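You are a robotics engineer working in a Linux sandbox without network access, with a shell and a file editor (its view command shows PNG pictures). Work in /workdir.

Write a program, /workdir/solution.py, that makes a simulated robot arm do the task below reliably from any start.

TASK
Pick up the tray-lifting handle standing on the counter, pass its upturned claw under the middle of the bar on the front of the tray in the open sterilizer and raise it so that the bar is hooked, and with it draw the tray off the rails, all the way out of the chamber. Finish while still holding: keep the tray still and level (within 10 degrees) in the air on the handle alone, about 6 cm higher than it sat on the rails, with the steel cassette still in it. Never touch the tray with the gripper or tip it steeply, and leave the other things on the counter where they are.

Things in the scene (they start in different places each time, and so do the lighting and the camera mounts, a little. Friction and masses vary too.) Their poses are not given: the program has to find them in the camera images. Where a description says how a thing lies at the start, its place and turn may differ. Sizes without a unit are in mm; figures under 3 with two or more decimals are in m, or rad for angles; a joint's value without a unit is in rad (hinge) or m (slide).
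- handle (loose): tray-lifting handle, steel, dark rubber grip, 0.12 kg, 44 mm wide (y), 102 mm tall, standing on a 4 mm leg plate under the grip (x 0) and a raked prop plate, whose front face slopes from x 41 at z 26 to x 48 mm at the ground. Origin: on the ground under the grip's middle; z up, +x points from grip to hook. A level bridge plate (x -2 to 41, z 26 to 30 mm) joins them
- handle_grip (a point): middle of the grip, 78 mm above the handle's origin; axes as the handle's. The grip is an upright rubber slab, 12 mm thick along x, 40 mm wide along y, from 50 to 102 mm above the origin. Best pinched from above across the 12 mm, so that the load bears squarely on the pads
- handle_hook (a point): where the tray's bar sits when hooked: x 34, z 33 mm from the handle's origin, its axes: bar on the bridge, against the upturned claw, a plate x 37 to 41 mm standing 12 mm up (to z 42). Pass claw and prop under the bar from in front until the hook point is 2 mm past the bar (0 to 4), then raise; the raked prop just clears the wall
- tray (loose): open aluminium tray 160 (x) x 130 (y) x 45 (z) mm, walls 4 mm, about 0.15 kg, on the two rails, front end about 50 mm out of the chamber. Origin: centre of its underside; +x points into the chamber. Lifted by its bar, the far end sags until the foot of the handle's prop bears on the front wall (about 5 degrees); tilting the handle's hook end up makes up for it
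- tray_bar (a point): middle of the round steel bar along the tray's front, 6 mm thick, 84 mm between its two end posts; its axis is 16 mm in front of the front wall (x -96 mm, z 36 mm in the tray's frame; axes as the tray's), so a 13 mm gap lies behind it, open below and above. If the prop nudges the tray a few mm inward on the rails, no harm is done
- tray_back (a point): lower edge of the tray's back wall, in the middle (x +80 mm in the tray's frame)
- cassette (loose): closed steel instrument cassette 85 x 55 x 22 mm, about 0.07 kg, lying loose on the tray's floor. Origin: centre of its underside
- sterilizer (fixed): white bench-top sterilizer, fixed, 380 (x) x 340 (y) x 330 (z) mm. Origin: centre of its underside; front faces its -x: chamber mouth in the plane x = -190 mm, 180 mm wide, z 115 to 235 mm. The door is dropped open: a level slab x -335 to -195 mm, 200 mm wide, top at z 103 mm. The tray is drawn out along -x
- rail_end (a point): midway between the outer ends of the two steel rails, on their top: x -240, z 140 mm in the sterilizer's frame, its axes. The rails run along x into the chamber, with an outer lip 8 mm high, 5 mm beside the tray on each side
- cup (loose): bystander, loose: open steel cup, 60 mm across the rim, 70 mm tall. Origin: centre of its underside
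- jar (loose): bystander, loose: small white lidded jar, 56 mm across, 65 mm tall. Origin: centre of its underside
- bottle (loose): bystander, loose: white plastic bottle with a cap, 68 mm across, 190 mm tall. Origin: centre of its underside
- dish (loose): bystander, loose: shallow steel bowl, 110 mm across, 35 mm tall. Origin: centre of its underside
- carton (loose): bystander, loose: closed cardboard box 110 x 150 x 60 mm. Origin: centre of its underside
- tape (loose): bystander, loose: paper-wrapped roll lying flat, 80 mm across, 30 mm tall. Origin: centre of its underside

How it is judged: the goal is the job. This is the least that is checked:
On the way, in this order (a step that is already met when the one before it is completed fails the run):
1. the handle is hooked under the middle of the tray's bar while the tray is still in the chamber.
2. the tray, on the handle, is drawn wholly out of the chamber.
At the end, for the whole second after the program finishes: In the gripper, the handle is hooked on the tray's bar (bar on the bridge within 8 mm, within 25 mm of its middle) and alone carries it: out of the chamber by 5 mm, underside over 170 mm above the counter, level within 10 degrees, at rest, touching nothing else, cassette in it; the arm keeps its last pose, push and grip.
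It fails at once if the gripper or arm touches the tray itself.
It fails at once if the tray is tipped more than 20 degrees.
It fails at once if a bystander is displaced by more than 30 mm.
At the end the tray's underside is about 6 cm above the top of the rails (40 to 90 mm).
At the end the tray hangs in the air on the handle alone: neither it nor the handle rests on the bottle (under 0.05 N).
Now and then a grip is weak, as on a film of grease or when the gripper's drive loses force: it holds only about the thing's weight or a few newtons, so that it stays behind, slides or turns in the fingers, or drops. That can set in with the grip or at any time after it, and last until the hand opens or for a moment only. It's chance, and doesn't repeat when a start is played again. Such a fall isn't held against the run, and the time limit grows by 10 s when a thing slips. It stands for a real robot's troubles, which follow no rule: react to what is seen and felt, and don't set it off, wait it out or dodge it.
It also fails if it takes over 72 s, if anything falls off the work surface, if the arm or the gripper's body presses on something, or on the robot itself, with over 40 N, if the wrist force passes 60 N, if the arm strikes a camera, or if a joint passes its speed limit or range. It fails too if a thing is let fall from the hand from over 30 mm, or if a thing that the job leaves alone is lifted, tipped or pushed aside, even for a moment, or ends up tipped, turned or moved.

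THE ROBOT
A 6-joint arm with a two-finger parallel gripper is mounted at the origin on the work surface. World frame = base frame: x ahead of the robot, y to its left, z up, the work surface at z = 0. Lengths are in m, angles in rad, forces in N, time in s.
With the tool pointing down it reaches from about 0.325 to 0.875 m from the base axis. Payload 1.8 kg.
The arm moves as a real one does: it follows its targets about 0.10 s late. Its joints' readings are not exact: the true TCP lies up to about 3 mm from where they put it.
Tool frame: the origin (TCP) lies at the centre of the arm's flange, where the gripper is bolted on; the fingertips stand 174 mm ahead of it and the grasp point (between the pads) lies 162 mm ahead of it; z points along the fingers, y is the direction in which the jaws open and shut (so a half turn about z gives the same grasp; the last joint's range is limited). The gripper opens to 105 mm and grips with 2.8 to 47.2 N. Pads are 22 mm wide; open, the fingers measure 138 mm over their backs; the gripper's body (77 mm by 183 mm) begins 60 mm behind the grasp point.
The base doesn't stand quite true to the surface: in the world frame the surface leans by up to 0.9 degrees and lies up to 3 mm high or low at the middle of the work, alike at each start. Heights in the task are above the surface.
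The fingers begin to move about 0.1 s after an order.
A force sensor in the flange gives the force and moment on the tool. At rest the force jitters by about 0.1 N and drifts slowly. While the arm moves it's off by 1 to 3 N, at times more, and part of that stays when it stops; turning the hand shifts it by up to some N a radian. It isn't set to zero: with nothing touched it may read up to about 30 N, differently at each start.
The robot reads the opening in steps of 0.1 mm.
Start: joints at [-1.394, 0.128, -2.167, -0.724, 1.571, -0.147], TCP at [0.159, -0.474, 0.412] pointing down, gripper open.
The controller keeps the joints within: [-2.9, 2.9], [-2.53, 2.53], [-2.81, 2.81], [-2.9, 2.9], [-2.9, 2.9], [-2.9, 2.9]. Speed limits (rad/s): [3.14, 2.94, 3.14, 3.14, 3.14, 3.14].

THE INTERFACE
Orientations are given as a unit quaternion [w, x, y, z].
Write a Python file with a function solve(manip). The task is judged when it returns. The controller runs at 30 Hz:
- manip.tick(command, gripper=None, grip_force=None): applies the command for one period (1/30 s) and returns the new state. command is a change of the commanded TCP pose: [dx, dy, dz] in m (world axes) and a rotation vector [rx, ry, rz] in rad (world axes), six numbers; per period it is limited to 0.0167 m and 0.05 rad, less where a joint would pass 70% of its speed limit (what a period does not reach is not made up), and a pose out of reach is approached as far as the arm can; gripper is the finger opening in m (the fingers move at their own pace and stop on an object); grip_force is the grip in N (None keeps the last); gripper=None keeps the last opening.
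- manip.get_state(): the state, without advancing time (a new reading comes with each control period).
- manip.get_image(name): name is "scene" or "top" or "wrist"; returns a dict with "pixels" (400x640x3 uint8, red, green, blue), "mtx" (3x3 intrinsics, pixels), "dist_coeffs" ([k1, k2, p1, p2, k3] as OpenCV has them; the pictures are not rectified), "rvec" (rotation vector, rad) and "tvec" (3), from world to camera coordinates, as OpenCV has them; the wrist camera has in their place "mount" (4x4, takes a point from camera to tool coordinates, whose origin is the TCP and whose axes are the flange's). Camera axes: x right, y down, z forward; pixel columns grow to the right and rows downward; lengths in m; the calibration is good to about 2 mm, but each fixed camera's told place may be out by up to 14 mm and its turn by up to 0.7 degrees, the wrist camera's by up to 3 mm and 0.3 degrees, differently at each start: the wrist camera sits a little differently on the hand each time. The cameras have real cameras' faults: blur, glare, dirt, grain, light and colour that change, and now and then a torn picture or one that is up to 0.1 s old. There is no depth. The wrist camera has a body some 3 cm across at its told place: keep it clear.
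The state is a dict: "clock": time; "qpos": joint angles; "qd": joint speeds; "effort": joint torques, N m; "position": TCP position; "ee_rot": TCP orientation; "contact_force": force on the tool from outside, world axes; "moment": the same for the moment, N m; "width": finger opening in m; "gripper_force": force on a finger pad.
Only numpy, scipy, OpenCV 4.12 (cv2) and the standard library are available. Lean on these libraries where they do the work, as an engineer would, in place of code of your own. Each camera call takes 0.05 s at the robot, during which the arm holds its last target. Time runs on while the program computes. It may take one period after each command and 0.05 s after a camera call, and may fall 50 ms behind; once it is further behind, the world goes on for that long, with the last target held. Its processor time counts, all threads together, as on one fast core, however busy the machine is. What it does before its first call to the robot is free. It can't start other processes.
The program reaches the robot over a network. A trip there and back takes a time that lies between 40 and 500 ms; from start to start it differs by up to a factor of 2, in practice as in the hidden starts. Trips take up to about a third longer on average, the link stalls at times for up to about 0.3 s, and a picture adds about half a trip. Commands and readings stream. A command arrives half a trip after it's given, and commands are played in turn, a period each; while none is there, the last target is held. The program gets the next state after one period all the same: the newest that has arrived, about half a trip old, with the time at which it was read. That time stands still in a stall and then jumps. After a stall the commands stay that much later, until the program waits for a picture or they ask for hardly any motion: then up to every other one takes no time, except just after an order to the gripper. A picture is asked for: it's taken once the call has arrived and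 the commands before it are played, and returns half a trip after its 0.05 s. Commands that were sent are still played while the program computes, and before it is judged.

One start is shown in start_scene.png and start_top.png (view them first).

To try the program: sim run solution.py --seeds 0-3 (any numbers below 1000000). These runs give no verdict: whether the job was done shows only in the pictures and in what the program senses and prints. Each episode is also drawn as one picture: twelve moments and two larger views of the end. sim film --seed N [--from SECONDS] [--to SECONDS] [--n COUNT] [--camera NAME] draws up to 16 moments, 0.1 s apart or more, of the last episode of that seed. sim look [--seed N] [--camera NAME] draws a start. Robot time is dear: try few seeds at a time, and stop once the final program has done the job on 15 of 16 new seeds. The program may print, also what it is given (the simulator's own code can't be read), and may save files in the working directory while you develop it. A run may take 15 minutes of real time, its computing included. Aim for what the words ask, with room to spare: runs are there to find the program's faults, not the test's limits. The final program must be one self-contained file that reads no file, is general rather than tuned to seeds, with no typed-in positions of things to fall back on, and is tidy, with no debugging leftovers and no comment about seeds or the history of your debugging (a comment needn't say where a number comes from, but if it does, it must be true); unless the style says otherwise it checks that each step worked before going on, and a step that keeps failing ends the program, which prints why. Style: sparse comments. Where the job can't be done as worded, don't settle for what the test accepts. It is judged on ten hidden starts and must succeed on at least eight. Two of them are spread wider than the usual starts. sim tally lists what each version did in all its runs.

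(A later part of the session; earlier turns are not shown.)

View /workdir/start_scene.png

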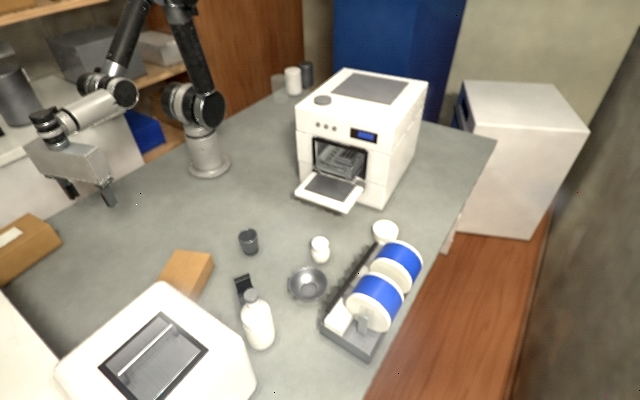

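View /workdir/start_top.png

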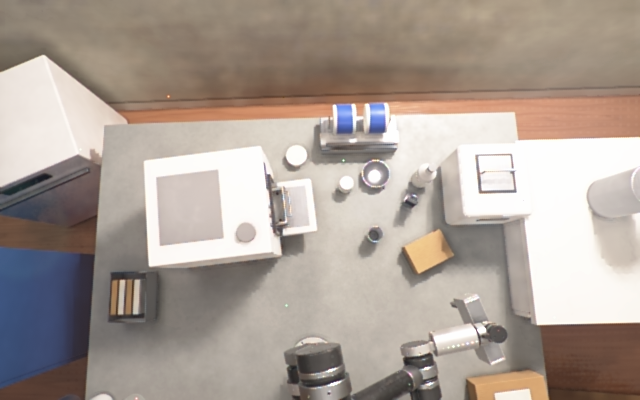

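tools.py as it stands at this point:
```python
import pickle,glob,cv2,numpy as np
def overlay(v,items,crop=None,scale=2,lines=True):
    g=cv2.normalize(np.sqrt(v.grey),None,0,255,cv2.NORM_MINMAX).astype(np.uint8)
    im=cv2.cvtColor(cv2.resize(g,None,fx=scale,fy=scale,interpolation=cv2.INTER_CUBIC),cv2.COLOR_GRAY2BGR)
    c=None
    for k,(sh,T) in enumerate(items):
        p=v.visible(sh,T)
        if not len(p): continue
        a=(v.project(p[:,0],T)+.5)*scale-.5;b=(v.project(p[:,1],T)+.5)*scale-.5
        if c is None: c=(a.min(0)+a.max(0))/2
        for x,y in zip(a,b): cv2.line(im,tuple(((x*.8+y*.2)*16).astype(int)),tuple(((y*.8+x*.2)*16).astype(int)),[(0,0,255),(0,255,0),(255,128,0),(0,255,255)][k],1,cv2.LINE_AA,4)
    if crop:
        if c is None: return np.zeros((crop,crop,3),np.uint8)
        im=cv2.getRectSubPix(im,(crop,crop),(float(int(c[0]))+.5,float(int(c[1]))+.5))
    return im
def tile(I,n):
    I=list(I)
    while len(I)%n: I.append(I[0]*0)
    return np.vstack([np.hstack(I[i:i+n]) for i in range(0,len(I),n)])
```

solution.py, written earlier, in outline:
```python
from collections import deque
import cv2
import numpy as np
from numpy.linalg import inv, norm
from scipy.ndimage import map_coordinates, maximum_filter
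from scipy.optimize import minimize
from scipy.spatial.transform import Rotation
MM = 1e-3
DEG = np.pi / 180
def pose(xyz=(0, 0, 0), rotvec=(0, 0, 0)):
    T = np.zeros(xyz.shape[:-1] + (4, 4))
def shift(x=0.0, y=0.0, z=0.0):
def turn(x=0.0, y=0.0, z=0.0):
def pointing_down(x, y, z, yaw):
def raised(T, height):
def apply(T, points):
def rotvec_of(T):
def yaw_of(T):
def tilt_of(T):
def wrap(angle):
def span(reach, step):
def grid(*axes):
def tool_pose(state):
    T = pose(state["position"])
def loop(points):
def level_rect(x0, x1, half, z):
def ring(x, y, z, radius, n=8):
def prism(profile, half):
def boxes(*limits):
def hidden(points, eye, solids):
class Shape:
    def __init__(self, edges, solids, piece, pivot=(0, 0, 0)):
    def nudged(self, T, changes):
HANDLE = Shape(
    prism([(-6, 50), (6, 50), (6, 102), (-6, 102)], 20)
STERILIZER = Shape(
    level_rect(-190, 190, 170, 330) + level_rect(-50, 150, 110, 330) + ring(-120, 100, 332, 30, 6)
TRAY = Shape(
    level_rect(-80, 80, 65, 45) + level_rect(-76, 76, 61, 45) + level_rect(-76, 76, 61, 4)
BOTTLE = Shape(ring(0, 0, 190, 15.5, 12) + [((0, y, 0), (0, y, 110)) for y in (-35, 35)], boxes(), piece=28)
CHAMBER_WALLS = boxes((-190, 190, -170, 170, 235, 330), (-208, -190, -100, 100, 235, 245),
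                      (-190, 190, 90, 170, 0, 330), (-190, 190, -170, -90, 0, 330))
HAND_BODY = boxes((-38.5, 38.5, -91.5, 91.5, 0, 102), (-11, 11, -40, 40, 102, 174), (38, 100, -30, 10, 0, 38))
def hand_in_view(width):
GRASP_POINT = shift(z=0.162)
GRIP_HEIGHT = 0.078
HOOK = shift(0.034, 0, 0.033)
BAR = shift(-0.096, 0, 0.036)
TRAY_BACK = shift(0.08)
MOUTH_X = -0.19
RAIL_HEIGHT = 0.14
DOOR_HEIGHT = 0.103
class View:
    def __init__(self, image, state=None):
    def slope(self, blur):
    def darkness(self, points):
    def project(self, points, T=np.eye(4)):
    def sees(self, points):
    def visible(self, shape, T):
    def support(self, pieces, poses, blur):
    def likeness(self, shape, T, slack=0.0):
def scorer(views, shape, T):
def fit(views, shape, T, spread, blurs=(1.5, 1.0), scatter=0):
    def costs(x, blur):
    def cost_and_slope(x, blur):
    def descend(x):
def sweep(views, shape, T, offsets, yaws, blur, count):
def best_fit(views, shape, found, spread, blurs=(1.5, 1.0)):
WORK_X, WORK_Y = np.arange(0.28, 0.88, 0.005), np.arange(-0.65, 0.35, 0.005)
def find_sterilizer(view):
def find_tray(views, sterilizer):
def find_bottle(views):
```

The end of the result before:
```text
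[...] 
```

```bash
cd /workdir; mv d/r_* old/; cat solution.py wrap.py > dev.py; sim run dev.py --seeds 47,3-11 > log1.txt; grep -v '^            \(hand\|tray\|close\)' log1.txt | cut -c1-170
```

```text
seed 47: ran (33.02 s, 3.77 s of it while the program computed)
  peaks (forces smoothed over 0.04 s; joint_speed as a share of its limit): {'wrist_N': 4.31, 'joint_speed': 0.33}
  printed:
      6.7 s  tray at [0.55  0.168 0.131] (score 0.89), bottle at [ 0.68 -0.42]
      6.7 s  handle at [ 0.6   -0.383 -0.001], yaw -124 (rating 0.67)
     17.3 s  holding the handle, 16 mm from the bottle
     27.4 s  tray carried: back -108 mm out, 16 mm up, tilt 0.5 deg, hook point at [ 0.1  0.2 -0.3] mm from the bar's middle
     29.9 s  tray carried: back 40 mm out, 16 mm up, tilt 0.5 deg, hook point at [ 0.4  0.2 -0.8] mm from the bar's middle
     31.5 s  tray carried: back 40 mm out, 62 mm up, tilt 0.1 deg, hook point at [ 0.5  0.3 -0.9] mm from the bar's middle
     31.5 s  done
    d/r_1799218149.853.pkl
seed 3: ran (24.26 s, 5.03 s of it while the program computed)
  peaks (forces smoothed over 0.04 s; joint_speed as a share of its limit): {'wrist_N': 1.58, 'joint_speed': 0.19}
  printed:
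      6.5 s  tray at [0.61  0.152 0.137] (score 0.93), bottle at [ 0.655 -0.4  ]
      6.5 s  setback: no standing handle is to be seen
     12.2 s  setback: no standing handle is to be seen
     17.1 s  setback: no standing handle is to be seen
     22.1 s  setback: no standing handle is to be seen
     22.1 s  giving up after 4 attempts
    d/r_1799218144.989.pkl
seed 4: ran (29.14 s, 3.77 s of it while the program computed)
  peaks (forces smoothed over 0.04 s; joint_speed as a share of its limit): {'wrist_N': 4.34, 'joint_speed': 0.4}
  printed:
      6.7 s  tray at [0.605 0.212 0.132] (score 1.03), bottle at [ 0.65 -0.43]
      6.7 s  handle at [ 0.468 -0.284 -0.003], yaw 136 (rating 0.67)
     15.6 s  holding the handle, 106 mm from the bottle
     23.6 s  tray carried: back -107 mm out, 18 mm up, tilt 0.4 deg, hook point at [ 0.7 -0.2 -3.3] mm from the bar's middle
     26.1 s  tray carried: back 40 mm out, 17 mm up, tilt 0.7 deg, hook point at [ 0.6  0.  -3. ] mm from the bar's middle
     27.6 s  tray carried: back 41 mm out, 64 mm up, tilt 0.8 deg, hook point at [ 1.7  0.1 -6. ] mm from the bar's middle
     27.6 s  done
    d/r_1799218149.291.pkl
seed 5: ran (27.91 s, 3.89 s of it while the program computed)
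  peaks (forces smoothed over 0.04 s; joint_speed as a share of its limit): {'wrist_N': 4.52, 'joint_speed': 0.31}
  printed:
      6.9 s  tray at [0.512 0.192 0.135] (score 0.89), bottle at [ 0.675 -0.41 ]
      6.9 s  handle at [ 0.558 -0.101 -0.   ], yaw 49 (rating 0.54)
     15.1 s  holding the handle, 213 mm from the bottle
     22.5 s  tray carried: back -99 mm out, 16 mm up, tilt 0.6 deg, hook point at [ 1.7  1.3 -2.7] mm from the bar's middle
     24.9 s  tray carried: back 40 mm out, 15 mm up, tilt 1.4 deg, hook point at [ 1.4  1.1 -2.8] mm from the bar's middle
     26.4 s  tray carried: back 40 mm out, 62 mm up, tilt 0.2 deg, hook point at [ 1.5  1.  -2.6] mm from the bar's middle
     26.4 s  done
    d/r_1799218148.410.pkl
seed 6: ran (30.02 s, 3.6 s of it while the program computed)
  peaks (forces smoothed over 0.04 s; joint_speed as a share of its limit): {'wrist_N': 4.59, 'joint_speed': 0.38}
  printed:
      7.4 s  tray at [0.546 0.292 0.137] (score 0.83), bottle at [ 0.67  -0.405]
      7.4 s  handle at [ 0.649 -0.007  0.   ], yaw -14 (rating 0.54)
     16.0 s  holding the handle, 267 mm from the bottle
     24.3 s  tray carried: back -108 mm out, 19 mm up, tilt 1.6 deg, hook point at [ 1.   0.5 -3.8] mm from the bar's middle
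     26.9 s  tray carried: back 39 mm out, 16 mm up, tilt 1.1 deg, hook point at [ 0.1 -0.  -1.8] mm from the bar's middle
     28.5 s  tray carried: back 39 mm out, 62 mm up, tilt 0.6 deg, hook point at [-0.1 -0.2 -0.7] mm from the bar's middle
     28.5 s  done
    d/r_1799218171.863.pkl
seed 7: ran (27.65 s, 3.77 s of it while the program computed)
  peaks (forces smoothed over 0.04 s; joint_speed as a share of its limit): {'wrist_N': 4.34, 'joint_speed': 0.42}
  printed:
      6.4 s  tray at [0.602 0.136 0.135] (score 0.96), bottle at [ 0.645 -0.425]
      6.4 s  handle at [ 0.442 -0.1   -0.   ], yaw 51 (rating 0.63)
     14.8 s  holding the handle, 257 mm from the bottle
     22.1 s  tray carried: back -103 mm out, 19 mm up, tilt 0.5 deg, hook point at [ 1.6  2.2 -3. ] mm from the bar's middle
     24.5 s  tray carried: back 39 mm out, 16 mm up, tilt 0.5 deg, hook point at [0.4 1.5 0.7] mm from the bar's middle
     26.1 s  tray carried: back 40 mm out, 60 mm up, tilt 0.3 deg, hook point at [0.  1.3 1.6] mm from the bar's middle
     26.1 s  done
    d/r_1799218175.511.pkl
seed 8: ran (45.81 s, 4.42 s of it while the program computed)
  peaks (forces smoothed over 0.04 s; joint_speed as a share of its limit): {'wrist_N': 4.58, 'joint_speed': 0.37}
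  printed:
      6.8 s  tray at [0.536 0.149 0.133] (score 1.00), bottle at [ 0.615 -0.45 ]
      6.8 s  handle at [ 0.429 -0.255 -0.001], yaw 57 (rating 0.57)
     15.3 s  holding the handle, 144 mm from the bottle
     23.2 s  tray carried: back -108 mm out, 26 mm up, tilt 0.9 deg, hook point at [ 0.9  2.1 -8. ] mm from the bar's middle
     23.2 s  setback: the bar is not seated on the bridge
     33.4 s  holding the handle, 311 mm from the bottle
     40.2 s  tray carried: back -105 mm out, 22 mm up, tilt 0.5 deg, hook point at [ 1.1  0.7 -4.6] mm from the bar's middle
     42.7 s  tray carried: back 40 mm out, 22 mm up, tilt 0.3 deg, hook point at [ 1.   0.6 -4.7] mm from the bar's middle
     44.3 s  tray carried: back 41 mm out, 62 mm up, tilt 0.2 deg, hook point at [ 1.1  0.5 -5. ] mm from the bar's middle
     44.3 s  done
    d/r_1799218190.013.pkl
seed 9: ran (29.82 s, 3.69 s of it while the program computed)
  peaks (forces smoothed over 0.04 s; joint_speed as a share of its limit): {'wrist_N': 4.47, 'joint_speed': 0.35}
  printed:
      6.8 s  tray at [0.568 0.266 0.135] (score 1.11), bottle at [ 0.69  -0.445]
      6.8 s  handle at [ 0.604 -0.129 -0.002], yaw -21 (rating 0.64)
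     15.6 s  holding the handle, 204 mm from the bottle
     24.2 s  tray carried: back -107 mm out, 15 mm up, tilt 0.7 deg, hook point at [ 0.8  1.1 -0.8] mm from the bar's middle
     26.6 s  tray carried: back 40 mm out, 15 mm up, tilt 0.4 deg, hook point at [ 0.6  1.2 -0.5] mm from the bar's middle
     28.3 s  tray carried: back 40 mm out, 61 mm up, tilt 0.1 deg, hook point at [ 0.8  1.2 -0.9] mm from the bar's middle
     28.3 s  done
    d/r_1799218177.139.pkl
seed 10: ran (37.87 s, 3.73 s of it while the program computed)
  peaks (forces smoothed over 0.04 s; joint_speed as a share of its limit): {'wrist_N': 4.06, 'joint_speed': 0.42}
  printed:
      6.3 s  tray at [0.615 0.139 0.134] (score 0.85), bottle at [ 0.645 -0.435]
      6.3 s  handle at [ 0.659 -0.13  -0.002], yaw -129 (rating 0.64)
     16.0 s  setback: the grip is weak
     22.9 s  holding the handle, 173 mm from the bottle
     32.3 s  tray carried: back -102 mm out, 19 mm up, tilt 1.1 deg, hook point at [ 2.9  1.6 -4.6] mm from the bar's middle
     34.8 s  tray carried: back 38 mm out, 14 mm up, tilt 0.4 deg, hook point at [1.2 1.3 0.1] mm from the bar's middle
     36.4 s  tray carried: back 40 mm out, 63 mm up, tilt 0.4 deg, hook point at [1.1 1.  0.9] mm from the bar's middle
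     36.4 s  done
    d/r_1799218205.321.pkl
seed 11: ran (28.63 s, 3.69 s of it while the program computed)
  peaks (forces smoothed over 0.04 s; joint_speed as a share of its limit): {'wrist_N': 4.25, 'joint_speed': 0.4}
  printed:
      7.3 s  tray at [0.46  0.302 0.134] (score 0.97), bottle at [ 0.645 -0.41 ]
      7.3 s  handle at [ 0.537  0.01  -0.004], yaw 100 (rating 0.69)
     15.7 s  holding the handle, 310 mm from the bottle
     23.0 s  tray carried: back -102 mm out, 17 mm up, tilt 0.4 deg, hook point at [ 1.1  0.6 -2.6] mm from the bar's middle
     25.5 s  tray carried: back 41 mm out, 16 mm up, tilt 0.7 deg, hook point at [ 1.2  1.1 -2.9] mm from the bar's middle
     27.1 s  tray carried: back 40 mm out, 62 mm up, tilt 0.1 deg, hook point at [ 1.5  1.1 -3.1] mm from the bar's middle
     27.1 s  done
    d/r_1799218201.740.pkl
seed 3 drawn, picture: /workdir/pics/film_21_3.png
seed 4 drawn, picture: /workdir/pics/film_21_4.png
seed 5 drawn, picture: /workdir/pics/film_21_5.png
seed 6 drawn, picture: /workdir/pics/film_21_6.png
seed 7 drawn, picture: /workdir/pics/film_21_7.png
seed 8 drawn, picture: /workdir/pics/film_21_8.png
seed 9 drawn, picture: /workdir/pics/film_21_9.png
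seed 10 drawn, picture: /workdir/pics/film_21_10.png
seed 11 drawn, picture: /workdir/pics/film_21_11.png
seed 47 drawn, picture: /workdir/pics/film_21_47.png
10 run
```

```bash
cd /workdir; awk '/^seed (4|8|10):/{p=1} /^seed (5|9|11):/{p=0} p' log1.txt | cut -c1-170; python3 - <<'E'
from solution import *; from tools import *
np.set_printoptions(precision=3,suppress=True)
R=pickle.load(open('d/r_1799218144.989.pkl','rb'))
V=[View(im,s) for n,im,s in R['images'][1:4]]
H=pose((.406,-.165,-.002),(0,0,-16*DEG))
print([v.likeness(HANDLE,H,.002) for v in V],[v.sees(H[None,:3,3]+(0,0,.078)) for v in V])
cv2.imwrite('m.png',tile([overlay(v,[(HANDLE,H)],scale=1) for v in V],3))
R=pickle.load(open('d/r_1799218205.321.pkl','rb'))
for s in R['states'][::3]:
    if 14.3<s['clock']<19: print(round(s['clock'],2),s['position'],s['contact_force'],s['width'],round(s['gripper_force'],1))
for f in ('d/r_1799218190.013.pkl',):
  R=pickle.load(open(f,'rb'))
  for s in R['states'][::2]:
    if 20.5<s['clock']<23.2 or 37.5<s['clock']<40.2: Q=tool_pose(s)[:3,:3].T; print(round(s['clock'],2),(tool_pose(s)@shift(0,-.034,.207))[:3,3]*1e3,Q@s['contact_force'],Q@s['moment'])
E
```

View /workdir/m.png

```text
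seed 4: ran (29.14 s, 3.77 s of it while the program computed)
  peaks (forces smoothed over 0.04 s; joint_speed as a share of its limit): {'wrist_N': 4.34, 'joint_speed': 0.4}
  printed:
      6.7 s  tray at [0.605 0.212 0.132] (score 1.03), bottle at [ 0.65 -0.43]
      6.7 s  handle at [ 0.468 -0.284 -0.003], yaw 136 (rating 0.67)
            close <[-0.7  1.5 -1.7] [0.  0.  0.2]> 0.74 q6 -1.48 -1.48
            close <[ 0.5 -0.3 -0.1] [ 0.   0.  -0.6]> 0.76 q6 -1.49 -1.48
            hand <[0.5 1.1 0.1] [-0.6  0.5  0.7]> 0.62
     15.6 s  holding the handle, 106 mm from the bottle
            hand <[ 0.5 -0.8  0.9] [ 0.1 -0.4 -0.2]> 0.69
            tray <[ 1.   0.9 -0.4] [ 0.1  0.2 -0.4]> hook <[-35.4  -3.   14.6] [-0.  -4.2  0.1]> 1.07 M [ 5.36 -0.1 ]
            hand <[ 0.1 -0.1  0.4] [ 0.3  0.1 -0.5]> 0.55
            tray <[-0.9  0.2  0.5] [ 0.  -0.2  0.3]> hook <[  4.4   0.8 -20.4] [-0.  -3.2 -0.2]> 1.02 M [ 5.5 -0.1]
            hand <[-0.2  0.   0. ] [ 0.1  0.6 -0.1]> 0.7
            tray <[-0.6 -0.3  3.6] [-0.2 -0.2 -0.2]> hook <[ 0.7 -0.2 -3.3] [ 0.2 -5.   0.2]> 1.04 M [ 8.35 -0.5 ]
     23.6 s  tray carried: back -107 mm out, 18 mm up, tilt 0.4 deg, hook point at [ 0.7 -0.2 -3.3] mm from the bar's middle
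            hand <[-0.2  0.   0.3] [ 0.6  0.5 -0. ]> 0.68
            tray <[-0.6 -0.1  2.9] [ 0.   0.  -0.1]> hook <[ 0.6  0.  -3. ] [-0.  -5.2  0.1]> 1.1 M [ 8.15 -0.48]
     26.1 s  tray carried: back 40 mm out, 17 mm up, tilt 0.7 deg, hook point at [ 0.6  0.  -3. ] mm from the bar's middle
            hand <[-0.2 -0.5 -0.2] [ 0.2  0.6 -0.2]> 0.71
            tray <[-2.  -0.8  5. ] [-0.5  0.6 -0.3]> hook <[ 1.7  0.1 -6. ] [ 0.5 -5.8  0.2]> 1.11 M [ 8.28 -0.51]
     27.6 s  tray carried: back 41 mm out, 64 mm up, tilt 0.8 deg, hook point at [ 1.7  0.1 -6. ] mm from the bar's middle
     27.6 s  done
    d/r_1799218149.291.pkl
seed 8: ran (45.81 s, 4.42 s of it while the program computed)
  peaks (forces smoothed over 0.04 s; joint_speed as a share of its limit): {'wrist_N': 4.58, 'joint_speed': 0.37}
  printed:
      6.8 s  tray at [0.536 0.149 0.133] (score 1.00), bottle at [ 0.615 -0.45 ]
      6.8 s  handle at [ 0.429 -0.255 -0.001], yaw 57 (rating 0.57)
            close <[-2.4 -1.7 -0.7] [0.  0.  2.4]> 0.55 q6 -0.1 -0.1
            close <[ 0.5  2.1 -2.5] [ 0.   0.  -0.1]> 0.67 q6 -0.15 -0.15
            hand <[2.  0.7 0.8] [-1.2  0.3 -0.4]> 0.58
     15.3 s  holding the handle, 144 mm from the bottle
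            hand <[0.2 0.1 0.6] [-0.8 -0.  -0.5]> 0.59
            tray <[-1.6  1.3  2.7] [ 0.1 -0.2 -0. ]> hook <[-33.2  -2.2  11.7] [-0.7 -4.6 -0.5]> 1.21 M [-9.06  0.03]
            hand <[-0.2  0.   0.4] [-0.  -0.3  0.4]> 0.51
            tray <[0.5 0.6 0.2] [ 0.2 -0.  -0.1]> hook <[  3.1  -0.6 -19.9] [-0.2 -4.7  0.2]> 1.06 M [-8.47  0.02]
            hand <[-0.2  0.2  0.3] [-0.3  0.1 -0.1]> 0.64
            tray <[-0.5 -1.   9.1] [ 0.2 -0.7  0.6]> hook <[ 0.9  2.1 -8. ] [-0.2 -4.5 -0.6]> 1.06 M [-6.32 -0.39]
     23.2 s  tray carried: back -108 mm out, 26 mm up, tilt 0.9 deg, hook point at [ 0.9  2.1 -8. ] mm from the bar's middle
     23.2 s  setback: the bar is not seated on the bridge
            hand <[-0.3  0.2  0.1] [-0.3  0.  -0.1]> 0.64
            hand <[-0.4 -0.2  0.2] [ 0.2 -0.3  0.2]> 0.6
            close <[-1.2  0.1 -3.5] [ 0.   0.  -1.1]> 0.63 q6 -0.2 -0.2
            hand <[1.9 2.2 1.2] [-1.   0.2  0.1]> 0.64
     33.4 s  holding the handle, 311 mm from the bottle
            hand <[ 0.4 -0.5  1. ] [-0.4  0.3 -0.5]> 0.63
            tray <[ 2.4 -2.2 -1.1] [0.1 0.  0.7]> hook <[-37.7   2.6  16.5] [-0.5 -2.7 -1.2]> 1.22 M [-9.49  0.06]
            hand <[-0.8  0.3 -0.7] [ 0.2 -0.1  0.3]> 0.56
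            tray <[-0.1  0.4  1.2] [ 0.1 -0.   0.1]> hook <[  4.1   0.  -21.8] [-0. -3.  0.]> 1.08 M [-8.92  0.04]
            hand <[-0.7 -0.   0.3] [0.  0.3 0.2]> 0.64
            tray <[-0.9 -0.4  5.2] [-0.2 -0.4  0.2]> hook <[ 1.1  0.7 -4.6] [ 0.2 -4.8 -0.2]> 1.11 M [-5.74 -0.4 ]
     40.2 s  tray carried: back -105 mm out, 22 mm up, tilt 0.5 deg, hook point at [ 1.1  0.7 -4.6] mm from the bar's middle
            hand <[-0.3 -0.1  0.2] [-0.1  0.6  0.2]> 0.62
            tray <[-1.  -0.2  4.8] [-0.2 -0.1  0.3]> hook <[ 1.   0.6 -4.7] [ 0.2 -5.1 -0.3]> 1.17 M [-6.04 -0.4 ]
     42.7 s  tray carried: back 40 mm out, 22 mm up, tilt 0.3 deg, hook point at [ 1.   0.6 -4.7] mm from the bar's middle
            hand <[-0.3 -0.5  0.3] [-0.6  0.5  0.1]> 0.64
            tray <[-1.1 -0.2  4.9] [-0.2  0.1  0.3]> hook <[ 1.1  0.5 -5. ] [ 0.2 -5.3 -0.3]> 1.18 M [-5.93 -0.4 ]
     44.3 s  tray carried: back 41 mm out, 62 mm up, tilt 0.2 deg, hook point at [ 1.1  0.5 -5. ] mm from the bar's middle
     44.3 s  done
    d/r_1799218190.013.pkl
seed 10: ran (37.87 s, 3.73 s of it while the program computed)
  peaks (forces smoothed over 0.04 s; joint_speed as a share of its limit): {'wrist_N': 4.06, 'joint_speed': 0.42}
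  printed:
      6.3 s  tray at [0.615 0.139 0.134] (score 0.85), bottle at [ 0.645 -0.435]
      6.3 s  handle at [ 0.659 -0.13  -0.002], yaw -129 (rating 0.64)
            close <[ 4.6 -0.2 -0.5] [ 0.   0.  -0.7]> 0.65 q6 -2.77 -2.77
            close <[ 0.3 -0.7 -0.2] [0.  0.  2.1]> 0.71 q6 -2.76 -2.76
            hand <[3.3 0.8 0.8] [-0.3 -0.3 -0.3]> 0.58
     16.0 s  setback: the grip is weak
            hand <[-0.  -0.1  0.3] [-0.  -0.1 -0.1]> 0.6
            close <[-1.3  0.7  0.9] [ 0.   0.  -0.3]> 0.72 q6 -2.79 -2.79
            hand <[ 3.2 -0.   1. ] [-0.4 -0.3 -0.3]> 0.58
     22.9 s  holding the handle, 173 mm from the bottle
            hand <[ 0.3 -0.3 -0.3] [ 0.9  0.1 -0.4]> 0.65
            tray <[0.3 1.5 0. ] [ 0.1 -0.   0.2]> hook <[-34.5  -1.5  13.9] [ 0.7 -2.9 -0.5]> 0.95 M [-10.42  -0.77]
            hand <[ 0.2 -0.   0.2] [ 0.5  0.6 -0.2]> 0.74
            tray <[-0.9  0.2  1. ] [0.  0.1 0.1]> hook <[  4.3   0.  -21.3] [-0.  -3.2 -0.1]> 0.98 M [-10.25  -0.75]
            hand <[-0.4  0.5 -0.8] [1.  0.8 0.3]> 0.73
            tray <[-3.3 -1.7  3.4] [-0.9  0.7  0.2]> hook <[ 2.9  1.6 -4.6] [ 0.8 -5.9 -0.3]> 0.99 M [-6.77 -1.14]
     32.3 s  tray carried: back -102 mm out, 19 mm up, tilt 1.1 deg, hook point at [ 2.9  1.6 -4.6] mm from the bar's middle
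            hand <[-0.3  1.1  1. ] [ 0.7  0.3 -0.2]> 0.59
            tray <[-1.2 -0.6 -0.1] [0.3 0.  0.3]> hook <[1.2 1.3 0.1] [-0.3 -5.2 -0.3]> 0.97 M [-6.93 -1.14]
     34.8 s  tray carried: back 38 mm out, 14 mm up, tilt 0.4 deg, hook point at [1.2 1.3 0.1] mm from the bar's middle
            hand <[-0.2  1.   1.5] [ 0.5  0.3 -0.3]> 0.58
            tray <[-0.9 -0.6 -0.3] [ 0.3 -0.4  0.2]> hook <[1.1 1.  0.9] [-0.3 -4.8 -0.1]> 0.99 M [-7.05 -1.14]
     36.4 s  tray carried: back 40 mm out, 63 mm up, tilt 0.4 deg, hook point at [1.1 1.  0.9] mm from the bar's middle
     36.4 s  done
    d/r_1799218205.321.pkl
[np.float64(0.5887245729489035), nan, nan] [array([ True]), array([False]), array([False])]
14.33 [ 0.655 -0.133  0.234] [ 8.94  22.637 13.111] 0.044992 0.0
14.43 [ 0.655 -0.133  0.235] [ 9.16  22.449 12.773] 0.044992 0.0
14.53 [ 0.655 -0.133  0.235] [ 9.082 22.296 12.882] 0.044992 0.0
14.63 [ 0.655 -0.133  0.235] [ 8.939 22.234 12.564] 0.044992 0.0
14.73 [ 0.655 -0.133  0.235] [ 9.386 22.239 13.   ] 0.041884 0.0
14.83 [ 0.655 -0.133  0.235] [ 9.137 22.322 12.976] 0.0259 0.0
14.93 [ 0.655 -0.133  0.235] [ 8.784 22.047 12.531] 0.011692 46.9
15.03 [ 0.655 -0.133  0.235] [ 9.03  22.143 12.617] 0.011692 46.9
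15.13 [ 0.655 -0.133  0.235] [ 9.212 22.405 12.702] 0.011692 46.9
15.23 [ 0.655 -0.133  0.235] [ 8.86  22.026 12.758] 0.011692 46.9
15.33 [ 0.655 -0.133  0.235] [ 9.113 22.176 10.702] 0.011692 46.9
15.43 [ 0.655 -0.133  0.238] [ 9.54  21.912 11.092] 0.011692 46.9
15.53 [ 0.655 -0.133  0.245] [ 9.551 21.949 10.838] 0.011692 46.9
15.63 [ 0.655 -0.133  0.251] [ 9.361 21.854 11.284] 0.01184 17.9
15.73 [ 0.655 -0.133  0.252] [ 9.622 22.066 11.42 ] 0.01184 17.2
15.83 [ 0.655 -0.133  0.252] [10.005 21.968 10.853] 0.01184 17.2
16.07 [ 0.655 -0.133  0.252] [ 9.76  21.597 10.997] 0.01184 17.2
16.17 [ 0.655 -0.133  0.252] [ 9.503 21.735 11.157] 0.01184 17.2
16.39 [ 0.655 -0.133  0.252] [ 9.589 22.055 11.013] 0.01184 17.2
16.49 [ 0.655 -0.133  0.252] [ 9.788 22.147 11.148] 0.01184 17.2
16.59 [ 0.655 -0.133  0.252] [ 9.736 21.668 10.816] 0.01184 17.2
16.69 [ 0.655 -0.133  0.251] [ 9.012 22.245 11.294] 0.01184 17.2
16.79 [ 0.655 -0.133  0.251] [ 9.572 22.277 11.721] 0.01184 17.2
16.89 [ 0.655 -0.133  0.251] [ 9.011 21.688 11.532] 0.01184 17.2
16.99 [ 0.655 -0.133  0.251] [ 9.532 20.945 11.79 ] 0.01184 17.2
17.09 [ 0.656 -0.132  0.249] [ 9.613 21.913 12.075] 0.01184 17.2
17.19 [ 0.656 -0.131  0.244] [ 9.673 22.182 12.443] 0.01184 17.2
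17.29 [ 0.656 -0.13   0.239] [ 8.898 22.148 11.45 ] 0.01184 17.2
17.39 [ 0.656 -0.13   0.237] [ 9.225 21.772 11.375] 0.01184 17.2
17.49 [ 0.656 -0.13   0.237] [ 9.54  21.612 11.381] 0.01184 17.2
17.59 [ 0.656 -0.13   0.237] [ 9.176 21.562 11.751] 0.01184 17.2
17.69 [ 0.656 -0.13   0.237] [ 9.28  21.884 11.595] 0.01184 17.2
17.79 [ 0.656 -0.13   0.237] [ 9.615 22.205 12.943] 0.014948 0.0
17.89 [ 0.656 -0.13   0.236] [ 9.659 21.837 12.5  ] 0.03108 0.0
17.99 [ 0.656 -0.13   0.236] [ 9.563 21.99  12.854] 0.043067999999999995 0.0
18.09 [ 0.656 -0.13   0.236] [ 9.594 21.943 12.804] 0.044696 0.0
18.19 [ 0.655 -0.13   0.236] [ 9.473 21.678 12.879] 0.044992 0.0
18.29 [ 0.655 -0.13   0.236] [ 9.344 21.886 12.798] 0.044992 0.0
18.39 [ 0.655 -0.13   0.236] [ 9.737 22.019 12.678] 0.044992 0.0
18.49 [ 0.656 -0.13   0.237] [ 9.342 21.439 11.784] 0.044992 0.0
18.59 [ 0.656 -0.13   0.243] [ 9.05  22.089 10.97 ] 0.044992 0.0
18.69 [ 0.655 -0.13   0.255] [ 9.688 22.343 11.555] 0.044992 0.0
18.79 [ 0.654 -0.13   0.271] [ 8.883 22.246 12.083] 0.044992 0.0
18.89 [ 0.653 -0.129  0.282] [ 8.645 22.367 12.506] 0.044992 0.0
18.99 [ 0.654 -0.13   0.287] [ 9.623 22.009 12.539] 0.044992 0.0
20.52 [534.398  48.55  148.233] [ 8.107 -1.217 -8.304] [ 0.044 -0.103  0.101]
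20.59 [534.552  51.853 148.992] [ 8.556 -1.292 -8.661] [ 0.074 -0.092  0.105]
20.66 [534.72   53.155 149.62 ] [ 8.384 -1.716 -8.7  ] [ 0.046 -0.103  0.103]
20.73 [534.852  53.309 149.992] [ 8.499 -1.304 -8.74 ] [ 0.017 -0.094  0.108]
20.79 [534.898  53.308 150.141] [ 8.451 -1.025 -8.24 ] [ 0.018 -0.099  0.106]
21.09 [534.956  53.496 150.285] [ 8.514 -0.952 -8.74 ] [ 0.017 -0.099  0.099]
21.16 [534.961  53.498 150.306] [ 8.327 -1.236 -8.63 ] [ 0.016 -0.105  0.103]
21.23 [534.975  53.492 150.363] [ 8.269 -1.074 -8.307] [ 0.016 -0.098  0.102]
21.29 [535.104  53.477 150.885] [ 8.665 -1.153 -8.524] [ 0.018 -0.099  0.101]
21.36 [535.358  53.447 152.598] [ 9.057 -1.378 -8.594] [ 0.014 -0.03   0.106]
21.43 [533.275  53.539 153.75 ] [ 8.479 -1.378 -8.249] [-0.05  -0.077  0.115]
21.49 [531.649  52.959 155.783] [ 8.485 -0.479 -7.332] [-0.109 -0.131  0.113]
21.56 [532.388  52.337 159.711] [ 8.404 -1.23  -7.853] [-0.129 -0.078  0.126]
21.62 [533.02   52.19  162.974] [ 8.739 -0.89  -5.808] [-0.452 -0.092  0.113]
21.69 [533.572  52.564 164.901] [ 8.63  -1.781 -6.158] [-0.324 -0.065  0.122]
21.76 [533.747  52.44  165.296] [ 8.504 -1.325 -6.059] [-0.325 -0.068  0.114]
21.82 [533.56   51.513 165.138] [ 8.67  -1.664 -5.46 ] [-0.332 -0.071  0.123]
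21.89 [533.492  49.787 165.725] [ 8.301 -1.185 -5.871] [-0.345 -0.088  0.108]
21.96 [533.813  47.72  167.438] [ 8.468 -1.177 -6.022] [-0.332 -0.083  0.121]
22.02 [534.23   45.525 169.62 ] [ 8.65  -1.743 -6.294] [-0.309 -0.075  0.12 ]
22.09 [534.503  43.291 171.693] [ 8.679 -1.27  -6.182] [-0.289 -0.082  0.115]
22.16 [534.643  41.123 173.483] [ 9.147 -0.712 -6.325] [-0.283 -0.086  0.108]
22.23 [534.789  39.474 174.93 ] [ 8.182 -0.989 -6.528] [-0.29  -0.094  0.111]
22.29 [534.907  38.688 175.727] [ 8.277 -1.082 -6.54 ] [-0.269 -0.082  0.121]
22.36 [534.795  38.567 175.768] [ 8.704 -1.075 -6.028] [-0.243 -0.067  0.123]
22.43 [534.41   38.832 175.535] [ 8.565 -0.086 -6.175] [-0.458 -0.095  0.124]
22.49 [534.012  41.956 176.176] [ 8.851 -1.566 -6.15 ] [-0.13  -0.107  0.093]
22.56 [533.938  42.961 177.872] [ 8.794 -1.634 -5.471] [-0.281 -0.083  0.115]
22.62 [534.256  42.32  180.252] [ 8.703 -1.686 -6.319] [-0.305 -0.088  0.108]
22.69 [534.628  40.904 182.52 ] [ 8.475 -1.45  -6.342] [-0.354 -0.086  0.126]
22.76 [534.902  39.475 184.056] [ 8.678 -0.785 -6.432] [-0.39  -0.083  0.122]
22.82 [534.969  38.598 184.605] [ 8.435 -0.908 -6.286] [-0.406 -0.082  0.122]
22.89 [534.841  38.357 184.548] [ 8.717 -1.165 -5.979] [-0.405 -0.089  0.119]
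22.96 [534.814  38.387 184.549] [ 8.611 -1.29  -6.43 ] [-0.389 -0.09   0.121]
23.02 [534.818  38.431 184.562] [ 8.504 -1.708 -6.239] [-0.393 -0.092  0.127]
37.52 [538.731  33.705 145.094] [ 8.605 -0.747 -8.83 ] [ 0.055 -0.104  0.097]
37.58 [538.774  38.656 145.768] [ 8.226 -1.333 -9.412] [ 0.064 -0.097  0.094]
37.65 [538.885  42.602 146.585] [ 7.954 -1.353 -8.757] [ 0.09  -0.097  0.096]
37.72 [538.969  44.77  147.183] [ 8.825 -1.571 -8.618] [ 0.083 -0.102  0.097]
37.78 [539.047  45.335 147.502] [ 7.946 -0.943 -8.947] [ 0.063 -0.106  0.095]
37.85 [539.093  45.327 147.612] [ 8.2   -0.96  -8.848] [ 0.043 -0.107  0.094]
37.92 [539.105  45.329 147.635] [ 8.    -0.846 -8.929] [ 0.047 -0.107  0.099]
38.24 [539.137  45.325 147.749] [ 7.982 -0.844 -8.993] [ 0.05  -0.113  0.097]
38.31 [539.142  45.323 147.771] [ 8.018 -1.285 -8.948] [ 0.041 -0.101  0.099]
38.38 [539.197  45.317 147.99 ] [ 8.228 -1.15  -8.733] [ 0.048 -0.108  0.095]
38.44 [539.484  45.278 149.089] [ 8.563 -1.085 -8.397] [ 0.043 -0.103  0.093]
38.51 [539.152  44.523 150.939] [ 9.262 -0.989 -8.169] [ 0.031 -0.075  0.098]
38.58 [536.949  44.019 152.323] [ 9.133 -0.904 -7.864] [ 0.041 -0.142  0.101]
38.64 [536.439  43.949 155.348] [ 8.436 -1.572 -8.744] [ 0.057 -0.134  0.102]
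38.71 [537.5    43.686 159.509] [ 7.705  0.26  -8.092] [-0.081 -0.101  0.087]
38.77 [538.522  43.74  163.076] [ 8.692 -1.394 -9.551] [ 0.051 -0.105  0.103]
38.84 [539.108  43.79  165.023] [ 8.355 -1.035 -9.266] [ 0.068 -0.102  0.098]
38.91 [539.096  43.676 165.285] [ 8.296 -0.946 -9.123] [ 0.081 -0.099  0.102]
38.98 [538.752  43.058 165.111] [ 8.414 -1.538 -8.724] [ 0.074 -0.108  0.106]
39.04 [538.524  42.054 165.866] [ 8.553 -1.35  -7.524] [ 0.078 -0.071  0.113]
39.11 [538.619  40.798 167.772] [ 8.716 -1.538 -7.652] [ 0.096 -0.077  0.104]
39.17 [539.025  39.458 170.373] [ 8.68  -1.742 -7.579] [ 0.088 -0.063  0.118]
39.24 [539.416  38.254 172.902] [ 8.227 -0.884 -7.355] [ 0.079 -0.072  0.097]
39.31 [539.722  37.495 174.71 ] [ 8.629 -0.811 -7.901] [ 0.08  -0.083  0.093]
39.38 [539.789  37.279 175.349] [ 8.639 -1.333 -7.944] [ 0.089 -0.071  0.096]
39.44 [539.508  37.304 175.178] [ 8.738 -0.729 -7.472] [ 0.024 -0.067  0.103]
39.51 [539.107  39.11  175.201] [ 8.955 -1.55  -7.032] [ 0.119 -0.037  0.133]
39.58 [538.605  40.581 176.013] [ 8.241 -1.043 -5.804] [-0.36  -0.111  0.093]
39.64 [538.576  40.499 177.839] [ 8.295 -0.722 -6.021] [-0.272 -0.075  0.11 ]
39.71 [539.064  39.328 180.312] [ 8.666 -1.331 -6.184] [-0.355 -0.081  0.115]
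39.77 [539.528  37.983 182.438] [ 9.025 -1.489 -6.353] [-0.378 -0.075  0.122]
39.84 [539.777  36.931 183.609] [ 8.608 -1.224 -6.37 ] [-0.411 -0.078  0.128]
39.91 [539.757  36.547 183.827] [ 8.813 -1.478 -5.462] [-0.41  -0.073  0.127]
39.98 [539.651  36.591 183.777] [ 9.048 -1.329 -5.645] [-0.407 -0.085  0.12 ]
40.04 [539.656  36.705 183.798] [ 9.027 -1.403 -5.786] [-0.403 -0.084  0.126]
```

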